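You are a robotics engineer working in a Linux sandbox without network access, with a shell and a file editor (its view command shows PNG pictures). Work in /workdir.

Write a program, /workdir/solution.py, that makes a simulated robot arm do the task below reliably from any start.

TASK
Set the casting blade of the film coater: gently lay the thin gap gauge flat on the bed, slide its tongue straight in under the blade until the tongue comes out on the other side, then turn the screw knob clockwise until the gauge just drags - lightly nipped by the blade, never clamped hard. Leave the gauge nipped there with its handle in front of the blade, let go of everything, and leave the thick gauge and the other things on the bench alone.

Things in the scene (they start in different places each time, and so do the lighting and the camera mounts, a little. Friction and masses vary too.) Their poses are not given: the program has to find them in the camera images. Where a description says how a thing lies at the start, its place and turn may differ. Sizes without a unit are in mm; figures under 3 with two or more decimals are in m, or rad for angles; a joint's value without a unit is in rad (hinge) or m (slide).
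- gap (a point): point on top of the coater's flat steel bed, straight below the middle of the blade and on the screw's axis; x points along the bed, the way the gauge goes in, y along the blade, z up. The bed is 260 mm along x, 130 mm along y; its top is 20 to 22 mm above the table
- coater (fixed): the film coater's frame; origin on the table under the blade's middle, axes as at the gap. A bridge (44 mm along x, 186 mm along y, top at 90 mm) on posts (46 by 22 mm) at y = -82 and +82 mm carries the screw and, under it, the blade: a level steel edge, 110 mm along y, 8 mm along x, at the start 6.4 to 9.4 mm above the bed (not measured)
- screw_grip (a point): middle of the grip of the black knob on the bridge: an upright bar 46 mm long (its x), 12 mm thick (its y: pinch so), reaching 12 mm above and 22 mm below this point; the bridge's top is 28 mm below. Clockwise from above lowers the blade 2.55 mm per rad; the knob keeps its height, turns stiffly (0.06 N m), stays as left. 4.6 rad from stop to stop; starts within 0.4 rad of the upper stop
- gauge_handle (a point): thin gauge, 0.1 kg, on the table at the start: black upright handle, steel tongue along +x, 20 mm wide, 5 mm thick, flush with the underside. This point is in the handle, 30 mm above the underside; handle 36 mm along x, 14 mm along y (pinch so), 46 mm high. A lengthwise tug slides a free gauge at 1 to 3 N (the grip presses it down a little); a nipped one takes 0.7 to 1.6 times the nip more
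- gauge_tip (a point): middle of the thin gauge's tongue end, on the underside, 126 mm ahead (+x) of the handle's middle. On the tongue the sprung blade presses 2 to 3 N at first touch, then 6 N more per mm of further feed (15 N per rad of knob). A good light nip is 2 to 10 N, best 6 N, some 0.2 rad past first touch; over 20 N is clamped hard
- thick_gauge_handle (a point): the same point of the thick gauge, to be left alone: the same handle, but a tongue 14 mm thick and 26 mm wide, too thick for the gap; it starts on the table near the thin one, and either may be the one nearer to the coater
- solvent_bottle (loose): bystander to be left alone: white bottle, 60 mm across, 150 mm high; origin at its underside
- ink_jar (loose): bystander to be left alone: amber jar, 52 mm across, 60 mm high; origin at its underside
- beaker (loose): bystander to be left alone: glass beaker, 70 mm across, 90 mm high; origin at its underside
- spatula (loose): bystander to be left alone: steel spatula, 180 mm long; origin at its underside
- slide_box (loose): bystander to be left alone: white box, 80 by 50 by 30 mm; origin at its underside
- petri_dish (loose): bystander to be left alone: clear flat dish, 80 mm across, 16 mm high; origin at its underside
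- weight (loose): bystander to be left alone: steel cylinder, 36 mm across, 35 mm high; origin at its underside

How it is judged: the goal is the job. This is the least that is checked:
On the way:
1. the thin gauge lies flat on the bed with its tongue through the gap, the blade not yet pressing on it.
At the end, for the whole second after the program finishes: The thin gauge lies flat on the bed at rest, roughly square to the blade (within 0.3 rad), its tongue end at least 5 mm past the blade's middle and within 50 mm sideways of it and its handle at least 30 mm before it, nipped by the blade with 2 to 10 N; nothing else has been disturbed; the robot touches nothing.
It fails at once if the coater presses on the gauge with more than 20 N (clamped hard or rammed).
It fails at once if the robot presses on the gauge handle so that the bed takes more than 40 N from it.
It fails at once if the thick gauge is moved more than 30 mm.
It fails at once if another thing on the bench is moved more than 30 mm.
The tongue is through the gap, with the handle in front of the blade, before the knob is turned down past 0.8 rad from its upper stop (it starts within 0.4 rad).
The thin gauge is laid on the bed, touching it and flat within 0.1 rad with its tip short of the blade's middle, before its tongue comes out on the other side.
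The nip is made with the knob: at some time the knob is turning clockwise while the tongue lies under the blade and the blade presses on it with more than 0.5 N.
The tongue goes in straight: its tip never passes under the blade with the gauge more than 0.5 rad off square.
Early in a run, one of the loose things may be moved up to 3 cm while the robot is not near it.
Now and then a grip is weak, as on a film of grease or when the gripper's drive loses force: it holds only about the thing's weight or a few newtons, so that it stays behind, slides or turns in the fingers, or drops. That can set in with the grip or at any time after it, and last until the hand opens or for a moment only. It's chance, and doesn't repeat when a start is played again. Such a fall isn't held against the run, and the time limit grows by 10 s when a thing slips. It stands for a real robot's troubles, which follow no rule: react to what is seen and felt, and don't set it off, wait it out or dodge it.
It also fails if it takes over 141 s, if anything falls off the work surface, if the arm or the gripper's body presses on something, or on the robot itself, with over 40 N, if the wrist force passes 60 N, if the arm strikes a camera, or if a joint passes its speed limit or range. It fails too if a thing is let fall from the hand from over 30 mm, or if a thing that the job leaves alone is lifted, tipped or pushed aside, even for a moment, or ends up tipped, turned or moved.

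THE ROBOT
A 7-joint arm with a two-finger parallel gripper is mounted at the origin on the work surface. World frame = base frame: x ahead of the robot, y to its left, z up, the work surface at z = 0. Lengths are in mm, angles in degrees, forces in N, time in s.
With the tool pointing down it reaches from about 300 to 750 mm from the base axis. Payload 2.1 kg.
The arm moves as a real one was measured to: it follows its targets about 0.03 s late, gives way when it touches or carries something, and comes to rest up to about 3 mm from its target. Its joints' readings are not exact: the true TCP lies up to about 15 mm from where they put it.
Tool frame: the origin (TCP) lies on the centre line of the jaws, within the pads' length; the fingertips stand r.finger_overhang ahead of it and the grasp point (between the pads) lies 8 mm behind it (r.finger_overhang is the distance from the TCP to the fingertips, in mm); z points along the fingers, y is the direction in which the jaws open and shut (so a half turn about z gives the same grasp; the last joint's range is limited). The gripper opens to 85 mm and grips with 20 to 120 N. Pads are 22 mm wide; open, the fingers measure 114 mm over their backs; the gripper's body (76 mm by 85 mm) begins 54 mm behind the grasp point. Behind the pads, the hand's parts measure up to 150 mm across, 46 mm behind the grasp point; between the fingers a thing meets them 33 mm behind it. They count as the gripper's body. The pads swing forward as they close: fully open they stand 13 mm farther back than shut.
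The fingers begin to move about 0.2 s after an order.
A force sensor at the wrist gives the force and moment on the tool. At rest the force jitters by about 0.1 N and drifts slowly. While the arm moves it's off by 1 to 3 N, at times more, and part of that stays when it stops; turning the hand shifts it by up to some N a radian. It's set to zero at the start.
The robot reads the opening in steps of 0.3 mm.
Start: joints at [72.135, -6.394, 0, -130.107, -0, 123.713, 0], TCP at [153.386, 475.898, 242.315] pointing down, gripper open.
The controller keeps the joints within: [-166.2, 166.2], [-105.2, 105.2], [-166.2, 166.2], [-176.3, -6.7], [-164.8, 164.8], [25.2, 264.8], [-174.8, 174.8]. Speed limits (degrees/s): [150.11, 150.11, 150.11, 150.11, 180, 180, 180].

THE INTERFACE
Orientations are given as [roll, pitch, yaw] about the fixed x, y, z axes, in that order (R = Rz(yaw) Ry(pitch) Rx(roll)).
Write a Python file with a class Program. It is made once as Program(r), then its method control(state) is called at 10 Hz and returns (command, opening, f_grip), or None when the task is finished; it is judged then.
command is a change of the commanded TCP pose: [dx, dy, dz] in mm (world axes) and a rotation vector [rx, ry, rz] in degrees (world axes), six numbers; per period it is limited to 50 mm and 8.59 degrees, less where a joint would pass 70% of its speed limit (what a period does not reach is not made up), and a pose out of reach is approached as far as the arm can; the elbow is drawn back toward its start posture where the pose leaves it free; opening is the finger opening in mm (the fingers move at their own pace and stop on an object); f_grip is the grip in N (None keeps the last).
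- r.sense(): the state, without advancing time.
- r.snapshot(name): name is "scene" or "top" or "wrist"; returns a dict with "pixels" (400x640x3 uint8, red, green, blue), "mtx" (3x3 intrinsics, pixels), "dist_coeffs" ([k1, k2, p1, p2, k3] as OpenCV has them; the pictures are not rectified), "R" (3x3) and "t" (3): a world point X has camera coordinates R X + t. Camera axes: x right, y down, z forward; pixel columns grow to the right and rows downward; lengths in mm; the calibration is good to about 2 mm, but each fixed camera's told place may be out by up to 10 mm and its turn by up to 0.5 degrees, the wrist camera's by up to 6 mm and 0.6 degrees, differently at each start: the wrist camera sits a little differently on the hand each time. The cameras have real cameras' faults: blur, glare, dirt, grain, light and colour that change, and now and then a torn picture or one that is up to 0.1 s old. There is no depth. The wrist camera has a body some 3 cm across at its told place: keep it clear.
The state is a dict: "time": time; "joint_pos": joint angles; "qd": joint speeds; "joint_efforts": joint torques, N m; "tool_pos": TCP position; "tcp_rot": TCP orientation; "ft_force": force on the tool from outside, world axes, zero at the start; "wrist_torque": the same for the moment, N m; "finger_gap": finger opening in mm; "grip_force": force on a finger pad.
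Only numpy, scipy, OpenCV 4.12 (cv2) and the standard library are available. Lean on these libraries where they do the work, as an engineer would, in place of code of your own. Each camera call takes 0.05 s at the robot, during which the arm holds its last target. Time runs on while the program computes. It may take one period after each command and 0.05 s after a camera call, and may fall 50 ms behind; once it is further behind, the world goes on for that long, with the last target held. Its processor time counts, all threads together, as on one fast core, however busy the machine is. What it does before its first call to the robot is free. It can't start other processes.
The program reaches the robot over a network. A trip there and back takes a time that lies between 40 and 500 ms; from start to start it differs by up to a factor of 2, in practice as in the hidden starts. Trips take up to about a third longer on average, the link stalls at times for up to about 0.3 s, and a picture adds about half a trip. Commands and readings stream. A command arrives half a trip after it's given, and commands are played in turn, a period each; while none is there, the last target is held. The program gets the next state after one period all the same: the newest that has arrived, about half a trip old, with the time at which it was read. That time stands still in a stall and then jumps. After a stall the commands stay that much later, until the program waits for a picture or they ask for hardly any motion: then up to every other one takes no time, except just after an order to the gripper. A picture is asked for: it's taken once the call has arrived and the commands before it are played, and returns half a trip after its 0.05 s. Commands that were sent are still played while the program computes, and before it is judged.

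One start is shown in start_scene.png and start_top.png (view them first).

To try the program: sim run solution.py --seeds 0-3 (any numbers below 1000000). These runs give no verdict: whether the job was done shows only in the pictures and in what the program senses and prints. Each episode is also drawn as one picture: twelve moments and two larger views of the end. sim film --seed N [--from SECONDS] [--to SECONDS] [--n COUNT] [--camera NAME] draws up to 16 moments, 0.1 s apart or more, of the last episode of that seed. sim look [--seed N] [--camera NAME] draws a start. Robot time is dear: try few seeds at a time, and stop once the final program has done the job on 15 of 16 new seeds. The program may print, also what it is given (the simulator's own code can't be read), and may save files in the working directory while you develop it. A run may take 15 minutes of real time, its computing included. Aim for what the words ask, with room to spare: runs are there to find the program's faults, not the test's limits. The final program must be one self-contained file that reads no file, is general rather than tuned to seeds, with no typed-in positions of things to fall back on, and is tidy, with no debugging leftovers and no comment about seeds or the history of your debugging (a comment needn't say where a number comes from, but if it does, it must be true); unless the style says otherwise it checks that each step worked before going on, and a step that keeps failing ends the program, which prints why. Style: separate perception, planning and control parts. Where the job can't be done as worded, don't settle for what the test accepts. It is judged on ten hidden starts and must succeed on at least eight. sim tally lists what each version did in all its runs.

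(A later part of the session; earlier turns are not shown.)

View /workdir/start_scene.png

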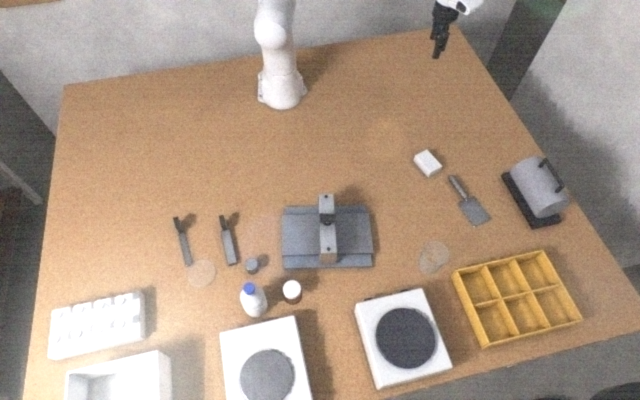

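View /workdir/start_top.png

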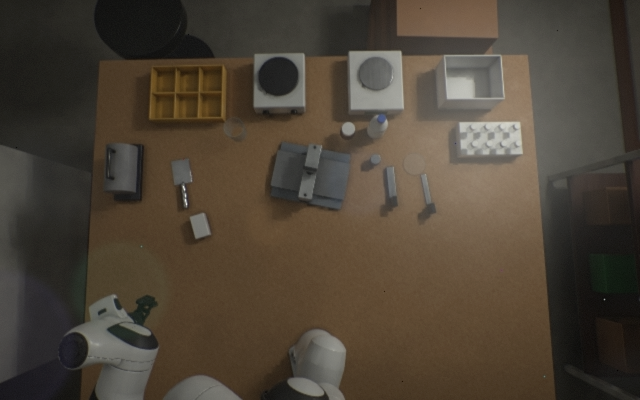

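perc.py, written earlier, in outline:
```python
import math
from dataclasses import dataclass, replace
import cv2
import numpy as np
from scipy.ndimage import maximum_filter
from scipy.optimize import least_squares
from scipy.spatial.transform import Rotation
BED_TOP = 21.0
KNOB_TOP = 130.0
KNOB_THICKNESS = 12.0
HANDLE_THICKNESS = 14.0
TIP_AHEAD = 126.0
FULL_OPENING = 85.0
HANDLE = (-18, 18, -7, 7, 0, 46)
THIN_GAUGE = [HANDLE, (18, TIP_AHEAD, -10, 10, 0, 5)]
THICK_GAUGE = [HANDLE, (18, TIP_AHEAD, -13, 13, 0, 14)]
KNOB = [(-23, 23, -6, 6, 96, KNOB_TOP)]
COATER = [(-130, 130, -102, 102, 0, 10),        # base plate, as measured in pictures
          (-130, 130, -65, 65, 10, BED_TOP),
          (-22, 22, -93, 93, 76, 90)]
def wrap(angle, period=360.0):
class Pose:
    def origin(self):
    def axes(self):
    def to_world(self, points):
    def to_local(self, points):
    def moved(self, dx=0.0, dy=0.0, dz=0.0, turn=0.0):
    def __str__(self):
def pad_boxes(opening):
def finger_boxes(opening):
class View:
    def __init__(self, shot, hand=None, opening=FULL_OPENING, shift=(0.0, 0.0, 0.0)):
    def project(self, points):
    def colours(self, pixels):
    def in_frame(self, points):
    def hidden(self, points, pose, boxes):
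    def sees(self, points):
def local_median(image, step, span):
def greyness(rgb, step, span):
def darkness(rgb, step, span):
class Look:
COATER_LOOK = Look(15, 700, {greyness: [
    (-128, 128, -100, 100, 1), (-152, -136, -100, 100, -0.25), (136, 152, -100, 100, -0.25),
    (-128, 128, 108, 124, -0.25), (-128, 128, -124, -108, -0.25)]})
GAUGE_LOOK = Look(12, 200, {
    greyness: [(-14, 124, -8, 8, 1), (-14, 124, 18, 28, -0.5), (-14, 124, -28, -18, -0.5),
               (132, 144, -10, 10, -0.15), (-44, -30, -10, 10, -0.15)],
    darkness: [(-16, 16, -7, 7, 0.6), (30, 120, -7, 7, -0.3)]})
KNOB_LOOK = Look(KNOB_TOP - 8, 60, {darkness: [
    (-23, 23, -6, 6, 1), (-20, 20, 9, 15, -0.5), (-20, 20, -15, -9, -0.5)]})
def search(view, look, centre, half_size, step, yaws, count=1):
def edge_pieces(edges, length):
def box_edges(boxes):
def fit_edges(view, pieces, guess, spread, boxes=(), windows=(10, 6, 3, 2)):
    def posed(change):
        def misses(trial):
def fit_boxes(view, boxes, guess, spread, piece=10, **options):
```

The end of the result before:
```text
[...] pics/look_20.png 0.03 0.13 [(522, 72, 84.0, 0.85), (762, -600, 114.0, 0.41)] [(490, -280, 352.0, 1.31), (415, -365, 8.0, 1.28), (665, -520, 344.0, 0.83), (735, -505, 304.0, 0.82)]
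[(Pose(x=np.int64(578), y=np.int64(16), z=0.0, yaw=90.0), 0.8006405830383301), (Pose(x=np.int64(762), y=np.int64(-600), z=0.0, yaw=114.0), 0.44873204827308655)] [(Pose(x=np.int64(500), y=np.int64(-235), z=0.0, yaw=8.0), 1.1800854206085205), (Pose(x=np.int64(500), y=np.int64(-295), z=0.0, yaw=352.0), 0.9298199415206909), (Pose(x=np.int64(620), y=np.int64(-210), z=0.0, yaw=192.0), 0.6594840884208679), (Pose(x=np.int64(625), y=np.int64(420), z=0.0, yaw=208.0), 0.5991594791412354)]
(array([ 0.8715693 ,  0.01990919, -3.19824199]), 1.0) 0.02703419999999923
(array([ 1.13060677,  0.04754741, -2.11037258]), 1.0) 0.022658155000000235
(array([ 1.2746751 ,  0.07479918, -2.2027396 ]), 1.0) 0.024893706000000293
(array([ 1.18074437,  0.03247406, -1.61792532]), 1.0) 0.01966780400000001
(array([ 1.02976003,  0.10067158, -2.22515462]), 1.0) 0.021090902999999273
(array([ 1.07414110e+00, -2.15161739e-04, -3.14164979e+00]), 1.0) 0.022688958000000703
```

```bash
cd /workdir; cat > exp.py <<'E'

import pickle
class Program:
    def __init__(s,r):
        s.r=r; s.g=s.run(); s.D=[]; s.L=[]; s.open=85; s.f=40; s.shift=np.zeros(3); s.tag=''
        s.st=r.sense(); s.cmd=s.hand(); s.pitch=0
    def hand(s):
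        st=s.st; return Pose(*st['tool_pos'],st['tcp_rot'][2])
    def snap(s,n='wrist',tag=''):
        d=s.r.snapshot(n); s.st=d['state']=s.r.sense(); d['name']=n; d['tag']=tag; s.D.append(d); s.shot=d
        return View(d,s.hand(),s.st['finger_gap'],s.shift) if n=='wrist' else View(d)
    def step(s,p):
        d=np.r_[p.origin-s.cmd.origin,0,0,p.yaw-s.cmd.yaw]; s.cmd=p
        yield d,s.open,s.f
    def hold(s,n):
        for k in range(n): yield from s.step(s.cmd)
    def go(s,p,v=300,w=70,wait=0,lin=False):
        a=s.cmd; dy=wrap(p.yaw-a.yaw); dist=np.linalg.norm(p.origin-a.origin)
        T=max(dist/v,abs(dy)/w)*(1 if lin else 1.57)
        if not lin: T=max(T,(dist/150)**.5)
        n=max(2,int(T*10+1))
        for k in range(1,n+1):
            u=k/n if lin else (1-np.cos(np.pi*k/n))/2
            yield from s.step(Pose(*(a.origin+u*(p.origin-a.origin)),a.yaw+u*dy))
        yield from s.hold(wait)
    def run(s):
        try: yield from s.job()
        finally: pickle.dump((s.D,s.L),open('/workdir/d/exp%d.pkl'%int(abs(s.D[0]['t'][0])*100),'wb')); print('saved',int(abs(s.D[0]['t'][0])*100))
    def say(s,*a): print(round(s.st['time'],1),*a)
    def job(s):
        top=s.snap('top'); s.snap(); s.shift,q=wrist_camera_shift(s.shot,s.hand(),s.st['finger_gap']); s.say('shift',s.shift,q)
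        c=search(top,COATER_LOOK,(510,0),(300,600),8,np.arange(0,180,6))[0][0]
        G=search(top,GAUGE_LOOK,(510,0),(270,560),5,np.arange(0,360,8),2)
        yield from s.go(c.moved(turn=-90).moved(25,-18,270),wait=2)
        v=s.snap(tag='coater')
        c=search(v,COATER_LOOK,(c.x,c.y),(220,220),4,c.yaw+np.arange(-12,13,2))[0][0]
        c,q=fit_boxes(v,COATER,c,(10,10,10,5),piece=15); s.say('coater',c,q)
        k,sc=search(v,KNOB_LOOK._replace(height=c.z+122) if 0 else replace(KNOB_LOOK,height=c.z+122),(c.x,c.y),(36,36),1.5,c.yaw+np.arange(-90,90,4))[0]
        k,q=fit_boxes(v,KNOB,replace(c,yaw=k.yaw),(2,2,1,6),piece=6,windows=(5,3,2)); s.say('knob',k,sc,q)
        for g,_ in G:
            yield from s.go(g.moved(60,-18,200),wait=2)
            v=s.snap(tag='gauge')
            g,sc=search(v,GAUGE_LOOK,(g.x+50,g.y),(130,70),2,g.yaw+np.arange(-12,13,2))[0]
            a,qa=fit_boxes(v,THIN_GAUGE,g,(6,6,6,4)); b,qb=fit_boxes(v,THICK_GAUGE,g,(6,6,6,4)); s.say(g,sc,'thin',a,qa,'thick',b,qb)
            if qa>qb: break
        g=a; s.open=45
        yield from s.go(g.moved(dz=75),wait=2)
        v=s.snap(tag='hover'); g,q=fit_boxes(v,THIN_GAUGE,g,(4,4,2,2),piece=6); s.say('close',g,q)
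        s.tag='pick'
        yield from s.go(g.moved(dz=25),wait=2); s.open=0; yield from s.hold(12); s.say(s.st['finger_gap'],s.st['ft_force'])
        s.snap(tag='held')
        s.tag='carry'
        yield from s.go(g.moved(dz=100)); yield from s.go(c.moved(-160,0,100)); yield from s.go(c.moved(-160,0,46+10),wait=2); s.snap(tag='held2')
        yield from s.hold(3); s.tag='down'; f0=s.st['ft_force'][2]
        for i in range(60):
            if s.st['ft_force'][2]-f0>2.5: break
            yield from s.step(s.cmd.moved(dz=-.4))
        s.say('touch',s.hand(),s.cmd); zt=s.hand().z
        yield from s.hold(8); s.say(s.st['ft_force'])
        yield from s.go(replace(s.cmd,z=zt),wait=6); s.tag='slide'; f0=s.st['ft_force']
        for i in range(60):
            if (s.st['ft_force']-f0)@c.axes[:,0]<-6: s.say('blocked');return
            yield from s.step(s.cmd.moved(dx=1))
        yield from s.hold(6); s.open=45; s.tag='release'; yield from s.hold(10); s.snap(tag='in')
        H=s.cmd; turned=0
        def tug(name):
            s.tag='grip'+name; yield from s.hold(3); s.open=0; s.f=30; yield from s.hold(13); s.tag='tug'+name
            yield from s.go(H.moved(-8),v=8,lin=True,wait=7); yield from s.go(H,v=8,lin=True,wait=9)
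            s.tag='rel'+name; s.open=45; yield from s.hold(10)
        yield from tug('0')
        for n,a in enumerate((54,23,23)):
            s.tag='move'
            yield from s.go(replace(H,z=c.z+160)); yield from s.go(k.moved(dz=160),wait=2)
            v=s.snap(tag='knob'); k2,q=fit_boxes(v,KNOB,k,(4,4,1,4),piece=5); s.say('knob',k2,q)
            if n==0:k=k2
            yield from s.go(k.moved(dz=114),wait=5); s.tag='kgrip%d'%n; s.open=0;s.f=40; yield from s.hold(13); s.tag='turn%d'%n
            k=k.moved(turn=-a); yield from s.go(k.moved(dz=114),w=15,lin=True,wait=8); s.open=45; s.tag='krel';yield from s.hold(10)
            s.tag='move';yield from s.go(k.moved(dz=160)); yield from s.go(replace(H,z=c.z+160)); yield from s.go(H,wait=2); s.snap(tag='in')
            yield from tug(str(n+1))
            F=[l[1]['ft_force']@c.axes[:,0] for l in s.L if l[0]=='tug%d'%(n+1)]
            s.say('drag',np.ptp(F)/2)
            if np.ptp(F)/2>8: break
    def control(s,st):
        s.st=st; s.L.append((s.tag,st,s.cmd.origin,s.cmd.yaw))
        return next(s.g,None)
E
cat perc.py exp.py > e.py; sim run e.py --seeds 0-2
```

```text
seed 0: ran (30.72 s, 0.19 s of it while the program computed)
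  peaks (forces smoothed over 0.04 s; joint_speed as a share of its limit): {'wrist_N': 12.89, 'joint_speed': 0.38}
  printed:
    0.9 shift [ 2.64391566  3.08929712 -1.16077046] 1.0
    5.1 coater (623.7, 82.8, 8.3; 72.7 deg) 0.8270466923713684
    5.1 knob (629.4, 85.9, -27.0; 62.4 deg) 0.4987298846244812 0.7971862554550171
    7.8 (435.0, -286.0, 0.0; 30.0 deg) 1.4851866960525513 thin (435.2, -287.7, 5.1; 30.4 deg) 0.644444465637207 thick (435.2, -287.1, -5.7; 29.7 deg) 0.7446808218955994
    9.4 (527.0, -289.0, 0.0; 16.0 deg) 1.5127358436584473 thin (526.3, -292.4, 15.2; 15.5 deg) 0.5508095622062683 thick (526.3, -291.7, 5.6; 17.0 deg) 0.6170212626457214
    11.1 close (525.9, -289.0, 0.9; 21.4 deg) 0.5215248465538025
    13.2 13.44 [ 1.72840254 -1.2917575   0.79992989]
    22.6 touch (575.9, -69.7, 46.5; 72.7 deg) (576.2, -69.9, 43.5; 72.7 deg)
    23.4 [-1.85272434  0.28588522  4.7852134 ]
    28.9 blocked
    saved 1852
seed 1: ran (97.54 s, 0.27 s of it while the program computed)
  peaks (forces smoothed over 0.04 s; joint_speed as a share of its limit): {'wrist_N': 39.9, 'joint_speed': 0.43}
  printed:
    0.8 shift [-3.07883672  2.30263332 -0.57166727] 1.0
    4.6 coater (522.4, 82.0, 5.4; 107.9 deg) 0.6517857313156128
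    4.6 knob (524.8, 84.2, -16.5; 97.2 deg) 0.5008498430252075 0.8487522006034851
    7.5 (430.0, -313.0, 0.0; 348.0 deg) 1.4642342329025269 thin (429.0, -314.4, 2.1; 349.4 deg) 0.8478260636329651 thick (431.4, -313.8, -11.0; 350.6 deg) 0.7021276354789734
    9.3 close (424.6, -312.6, 3.0; 349.6 deg) 0.671875
    11.3 13.44 [-1.90122417  0.45107825  0.44511854]
    20.1 touch (571.6, -70.0, 51.7; 107.8 deg) (571.5, -70.3, 48.6; 107.9 deg)
    20.9 [-0.97447864  0.40035262  5.48887291]
    38.5 knob (526.7, 81.6, -16.9; 97.2 deg) 0.3317418396472931
    56.3 drag 4.468504864612525
    59.4 knob (532.2, 84.1, -17.0; 43.7 deg) 0.4622628390789032
    75.6 drag 4.901941719432682
    79.2 knob (530.0, 77.9, -17.0; 17.7 deg) 0.3008275032043457
    95.9 drag 4.807064431177768
    saved 746
seed 2: ran (26.22 s, 0.24 s of it while the program computed)
  peaks (forces smoothed over 0.04 s; joint_speed as a share of its limit): {'wrist_N': 24.06, 'joint_speed': 0.24}
  printed:
    1.0 shift [1.56046312 4.41678801 1.61256311] 1.0
    4.7 coater (495.6, 117.8, 3.1; 75.2 deg) 0.6981762647628784
    4.7 knob (494.3, 115.0, 3.1; 43.9 deg) 0.19662755727767944 0.308885395526886
    8.2 (436.0, -333.0, 0.0; 338.0 deg) 1.38673734664917 thin (432.8, -337.5, 7.7; 340.8 deg) 0.6720053553581238 thick (437.3, -333.0, -33.9; 340.1 deg) 0.7228040099143982
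    10.0 (533.0, -296.0, 0.0; 4.0 deg) 1.3420242071151733 thin (529.2, -305.1, 17.2; 5.4 deg) 0.5224270224571228 thick (529.0, -301.7, 7.8; 5.8 deg) 0.7506468892097473
    11.8 close (525.2, -307.9, 24.4; -1.2 deg) 0.3994271755218506
    13.8 12.879999999999999 [-0.45005667 -0.34149513  0.7627929 ]
    19.8 touch (454.1, -38.0, 64.7; 75.2 deg) (454.7, -36.9, 55.1; 75.2 deg)
    20.6 [-8.2423856  -3.76367984 21.68068706]
    24.4 blocked
    saved 3080
seed 0 drawn, picture: /workdir/pics/film_4_0.png
seed 1 drawn, picture: /workdir/pics/film_4_1.png
seed 2 drawn, picture: /workdir/pics/film_4_2.png
3 run
```

```bash
cd /workdir; cat > t3.py <<'E'
from perc import *
import pickle
rows=[]
for f in (1852,746,3080):
    D,L=pickle.load(open(f'd/exp{f}.pkl','rb'))
    ims=[]
    for t in ('coater','gauge','hover','held2'):
        d=[d for d in D if d['tag']==t][0]; ims.append(d['pixels'][...,::-1])
    rows.append(np.vstack(ims))
cv2.imwrite('m.png',np.hstack(rows))
D,L=pickle.load(open(f'd/exp746.pkl','rb'))
im=[d['pixels'][...,::-1] for d in D if d['tag'] in('in','knob')][:6]
cv2.imwrite('m2.png',np.vstack([np.hstack(im[0::2]),np.hstack(im[1::2])]))
E
python3 t3.py
```

View /workdir/m.png

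View /workdir/m2.png

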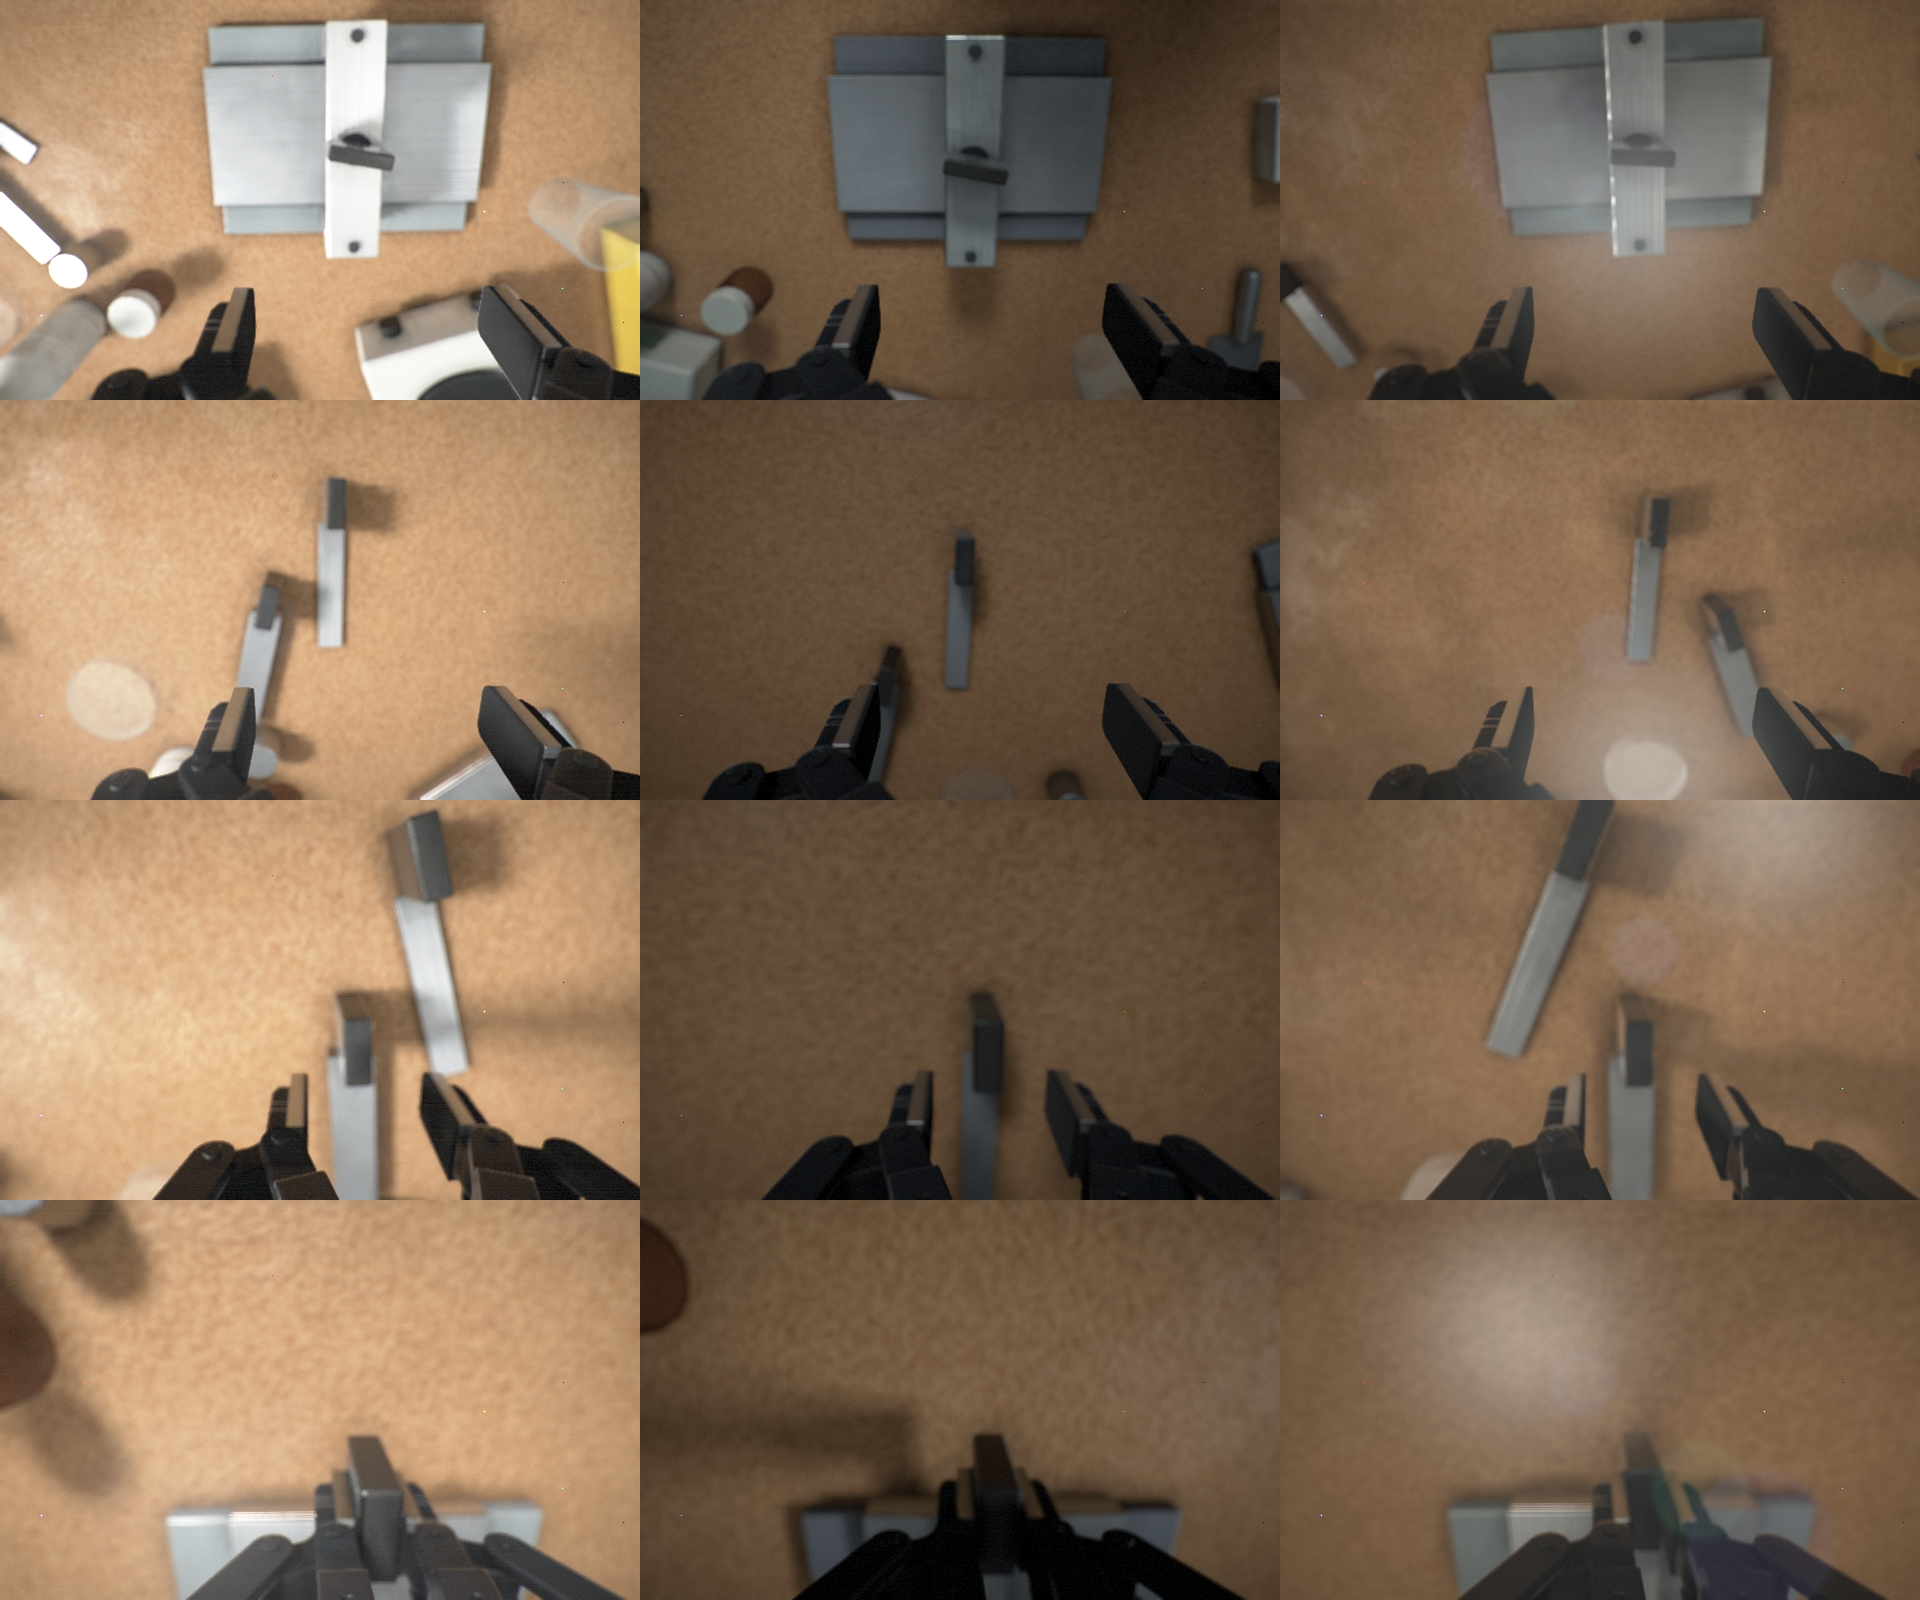

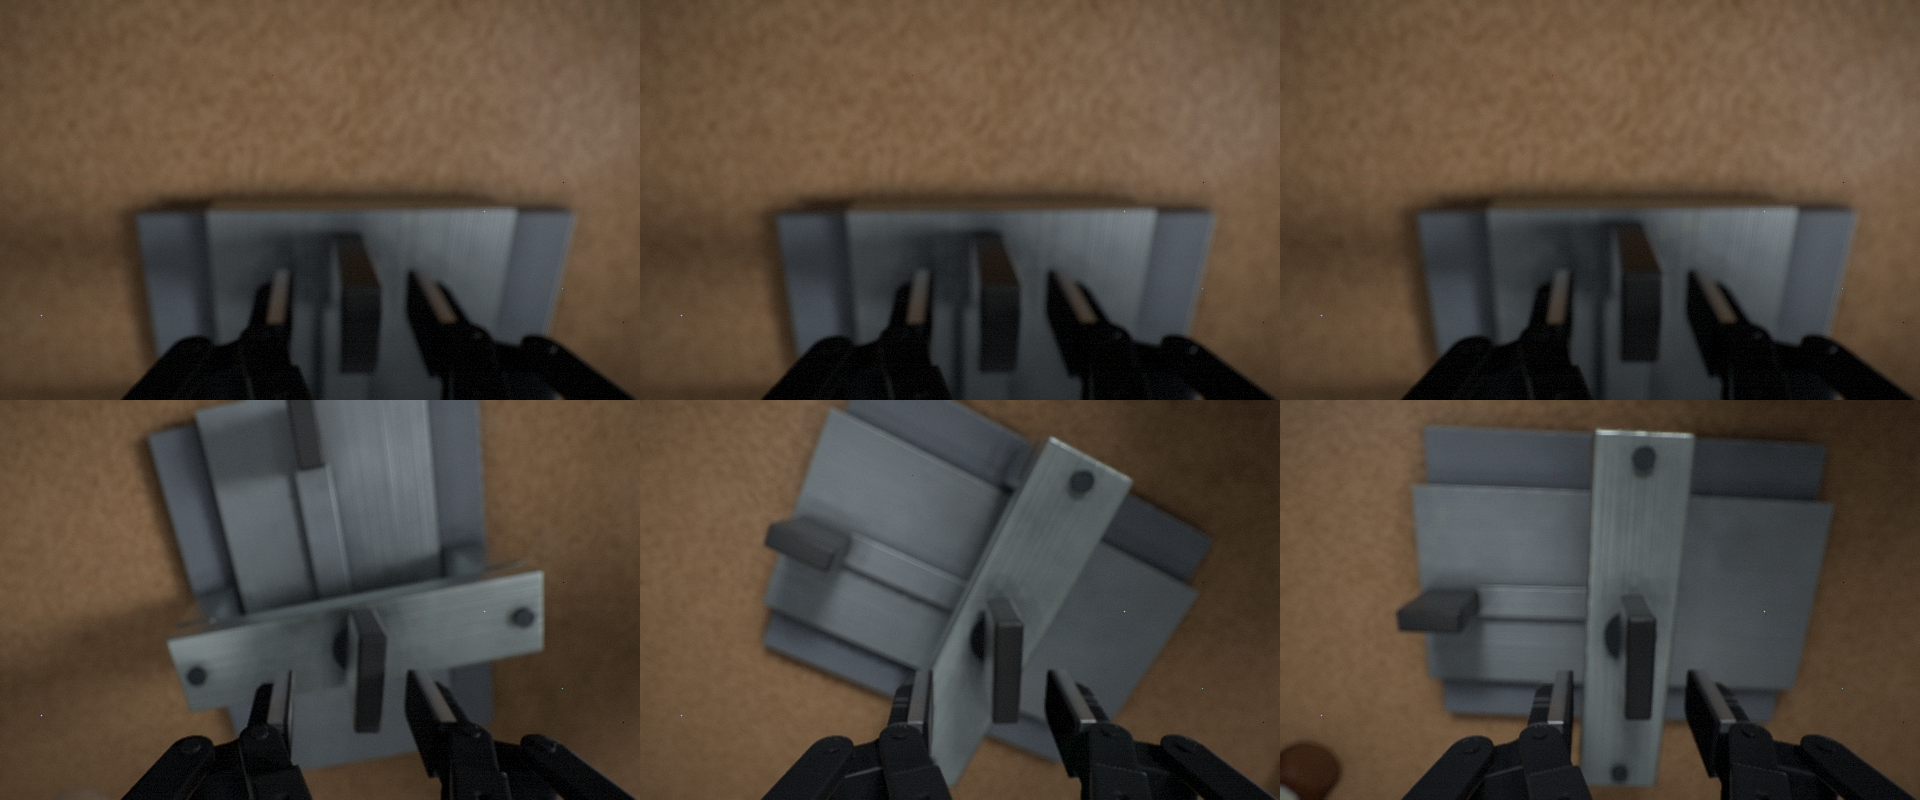

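```bash
cd /workdir; cat > plot.py <<'E'
import cv2,numpy as np,pickle
def plot(t,series,tags,W=1800,H=230):
    rows=[]
    for name,Y in series:
        im=np.full((H,W,3),255,'u1');Y=np.array(Y,float).reshape(len(t),-1);lo,hi=np.percentile(Y,[0,100]);hi+=1e-6
        X=40+(t-t[0])/(t[-1]-t[0])*(W-45);f=lambda y:H-12-(y-lo)/(hi-lo)*(H-30)
        st=10**np.floor(np.log10((hi-lo)/2)); st*= 2 if (hi-lo)/st>10 else 1
        for g in np.arange(np.ceil(lo/st)*st,hi,st):
            cv2.line(im,(40,int(f(g))),(W,int(f(g))),(225,225,225));cv2.putText(im,'%.3g'%g,(0,int(f(g))+4),0,.35,(0,0,0))
        for i in range(1,len(t)):
            if tags[i]!=tags[i-1]: cv2.line(im,(int(X[i]),0),(int(X[i]),H),(190,190,190));cv2.putText(im,tags[i],(int(X[i]),10),0,.35,(0,0,0));cv2.putText(im,'%.0f'%t[i],(int(X[i]),H-2),0,.35,(0,0,0))
        for y,c in zip(Y.T,[(0,0,255),(0,150,0),(255,0,0)]): cv2.polylines(im,[np.int32(np.c_[X,f(y)])],0,c,1,cv2.LINE_AA)
        cv2.putText(im,name,(45,28),0,.5,(0,0,0));rows.append(im)
    return np.vstack(rows)
def show(f,yaw,t0,t1):
    D,L=pickle.load(open(f,'rb'));L=[l for l in L if t0<=l[1]['time']<=t1]
    A=np.array([[np.cos(yaw),-np.sin(yaw),0],[np.sin(yaw),np.cos(yaw),0],[0,0,1]])
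    g=lambda k:np.array([l[1][k] for l in L])
    return plot(g('time'),[('F',np.clip(g('ft_force')@A,-12,12)),('M',np.clip(g('wrist_torque')@A,-1.5,1.5)),('Mz',g('wrist_torque')[:,2]),('err',np.clip((g('tool_pos')-[l[2] for l in L])@A,-5,5)),('gap',np.clip(g('finger_gap'),10,20))],[l[0] for l in L])
E
python3 -c "
from plot import *
cv2.imwrite('m.png',np.vstack([show('d/exp746.pkl',np.radians(107.9),16,36),show('d/exp746.pkl',np.radians(107.9),36,98)[:920]]))"
cat > t3.py <<'E'
from perc import *
import pickle
def draw(v,items,crop=None,k=2):
    im=cv2.resize((255*(v.rgb[...,::-1]/v.rgb.max())**.7).astype('u1'),None,fx=k,fy=k,interpolation=cv2.INTER_CUBIC)
    for pose,boxes in items:
        P=pose.to_world(edge_pieces(box_edges(boxes),8)).reshape(-1,3);P=P[v.sees(P)&~v.hidden(P,pose,boxes)]
        for p in v.project(P)[::2]: cv2.circle(im,tuple(np.int32((p+.5)*k)),1,(0,255,0))
    return im
def mk(d,shift):
    st=d['state'];return View(d,Pose(*st['tool_pos'],st['tcp_rot'][2]),st['finger_gap'],shift)
if __name__=='__main__':
    D,L=pickle.load(open(f'd/exp746.pkl','rb'));sh=np.array([-3.08,2.3,-.57])
    c=Pose(522.4,82,5.4,107.9);K=[d for d in D if d['tag']=='knob']
    im=[draw(mk(d,sh),[(c,COATER),(replace(c,yaw=y),KNOB)])[:,250:1150] for d,y in zip([D[2]]+K,(97,97,43,20))]
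    cv2.imwrite('m2.png',np.vstack([np.hstack(im[:2]),np.hstack(im[2:])]))
E
python3 t3.py
```

View /workdir/m.png

View /workdir/m2.png

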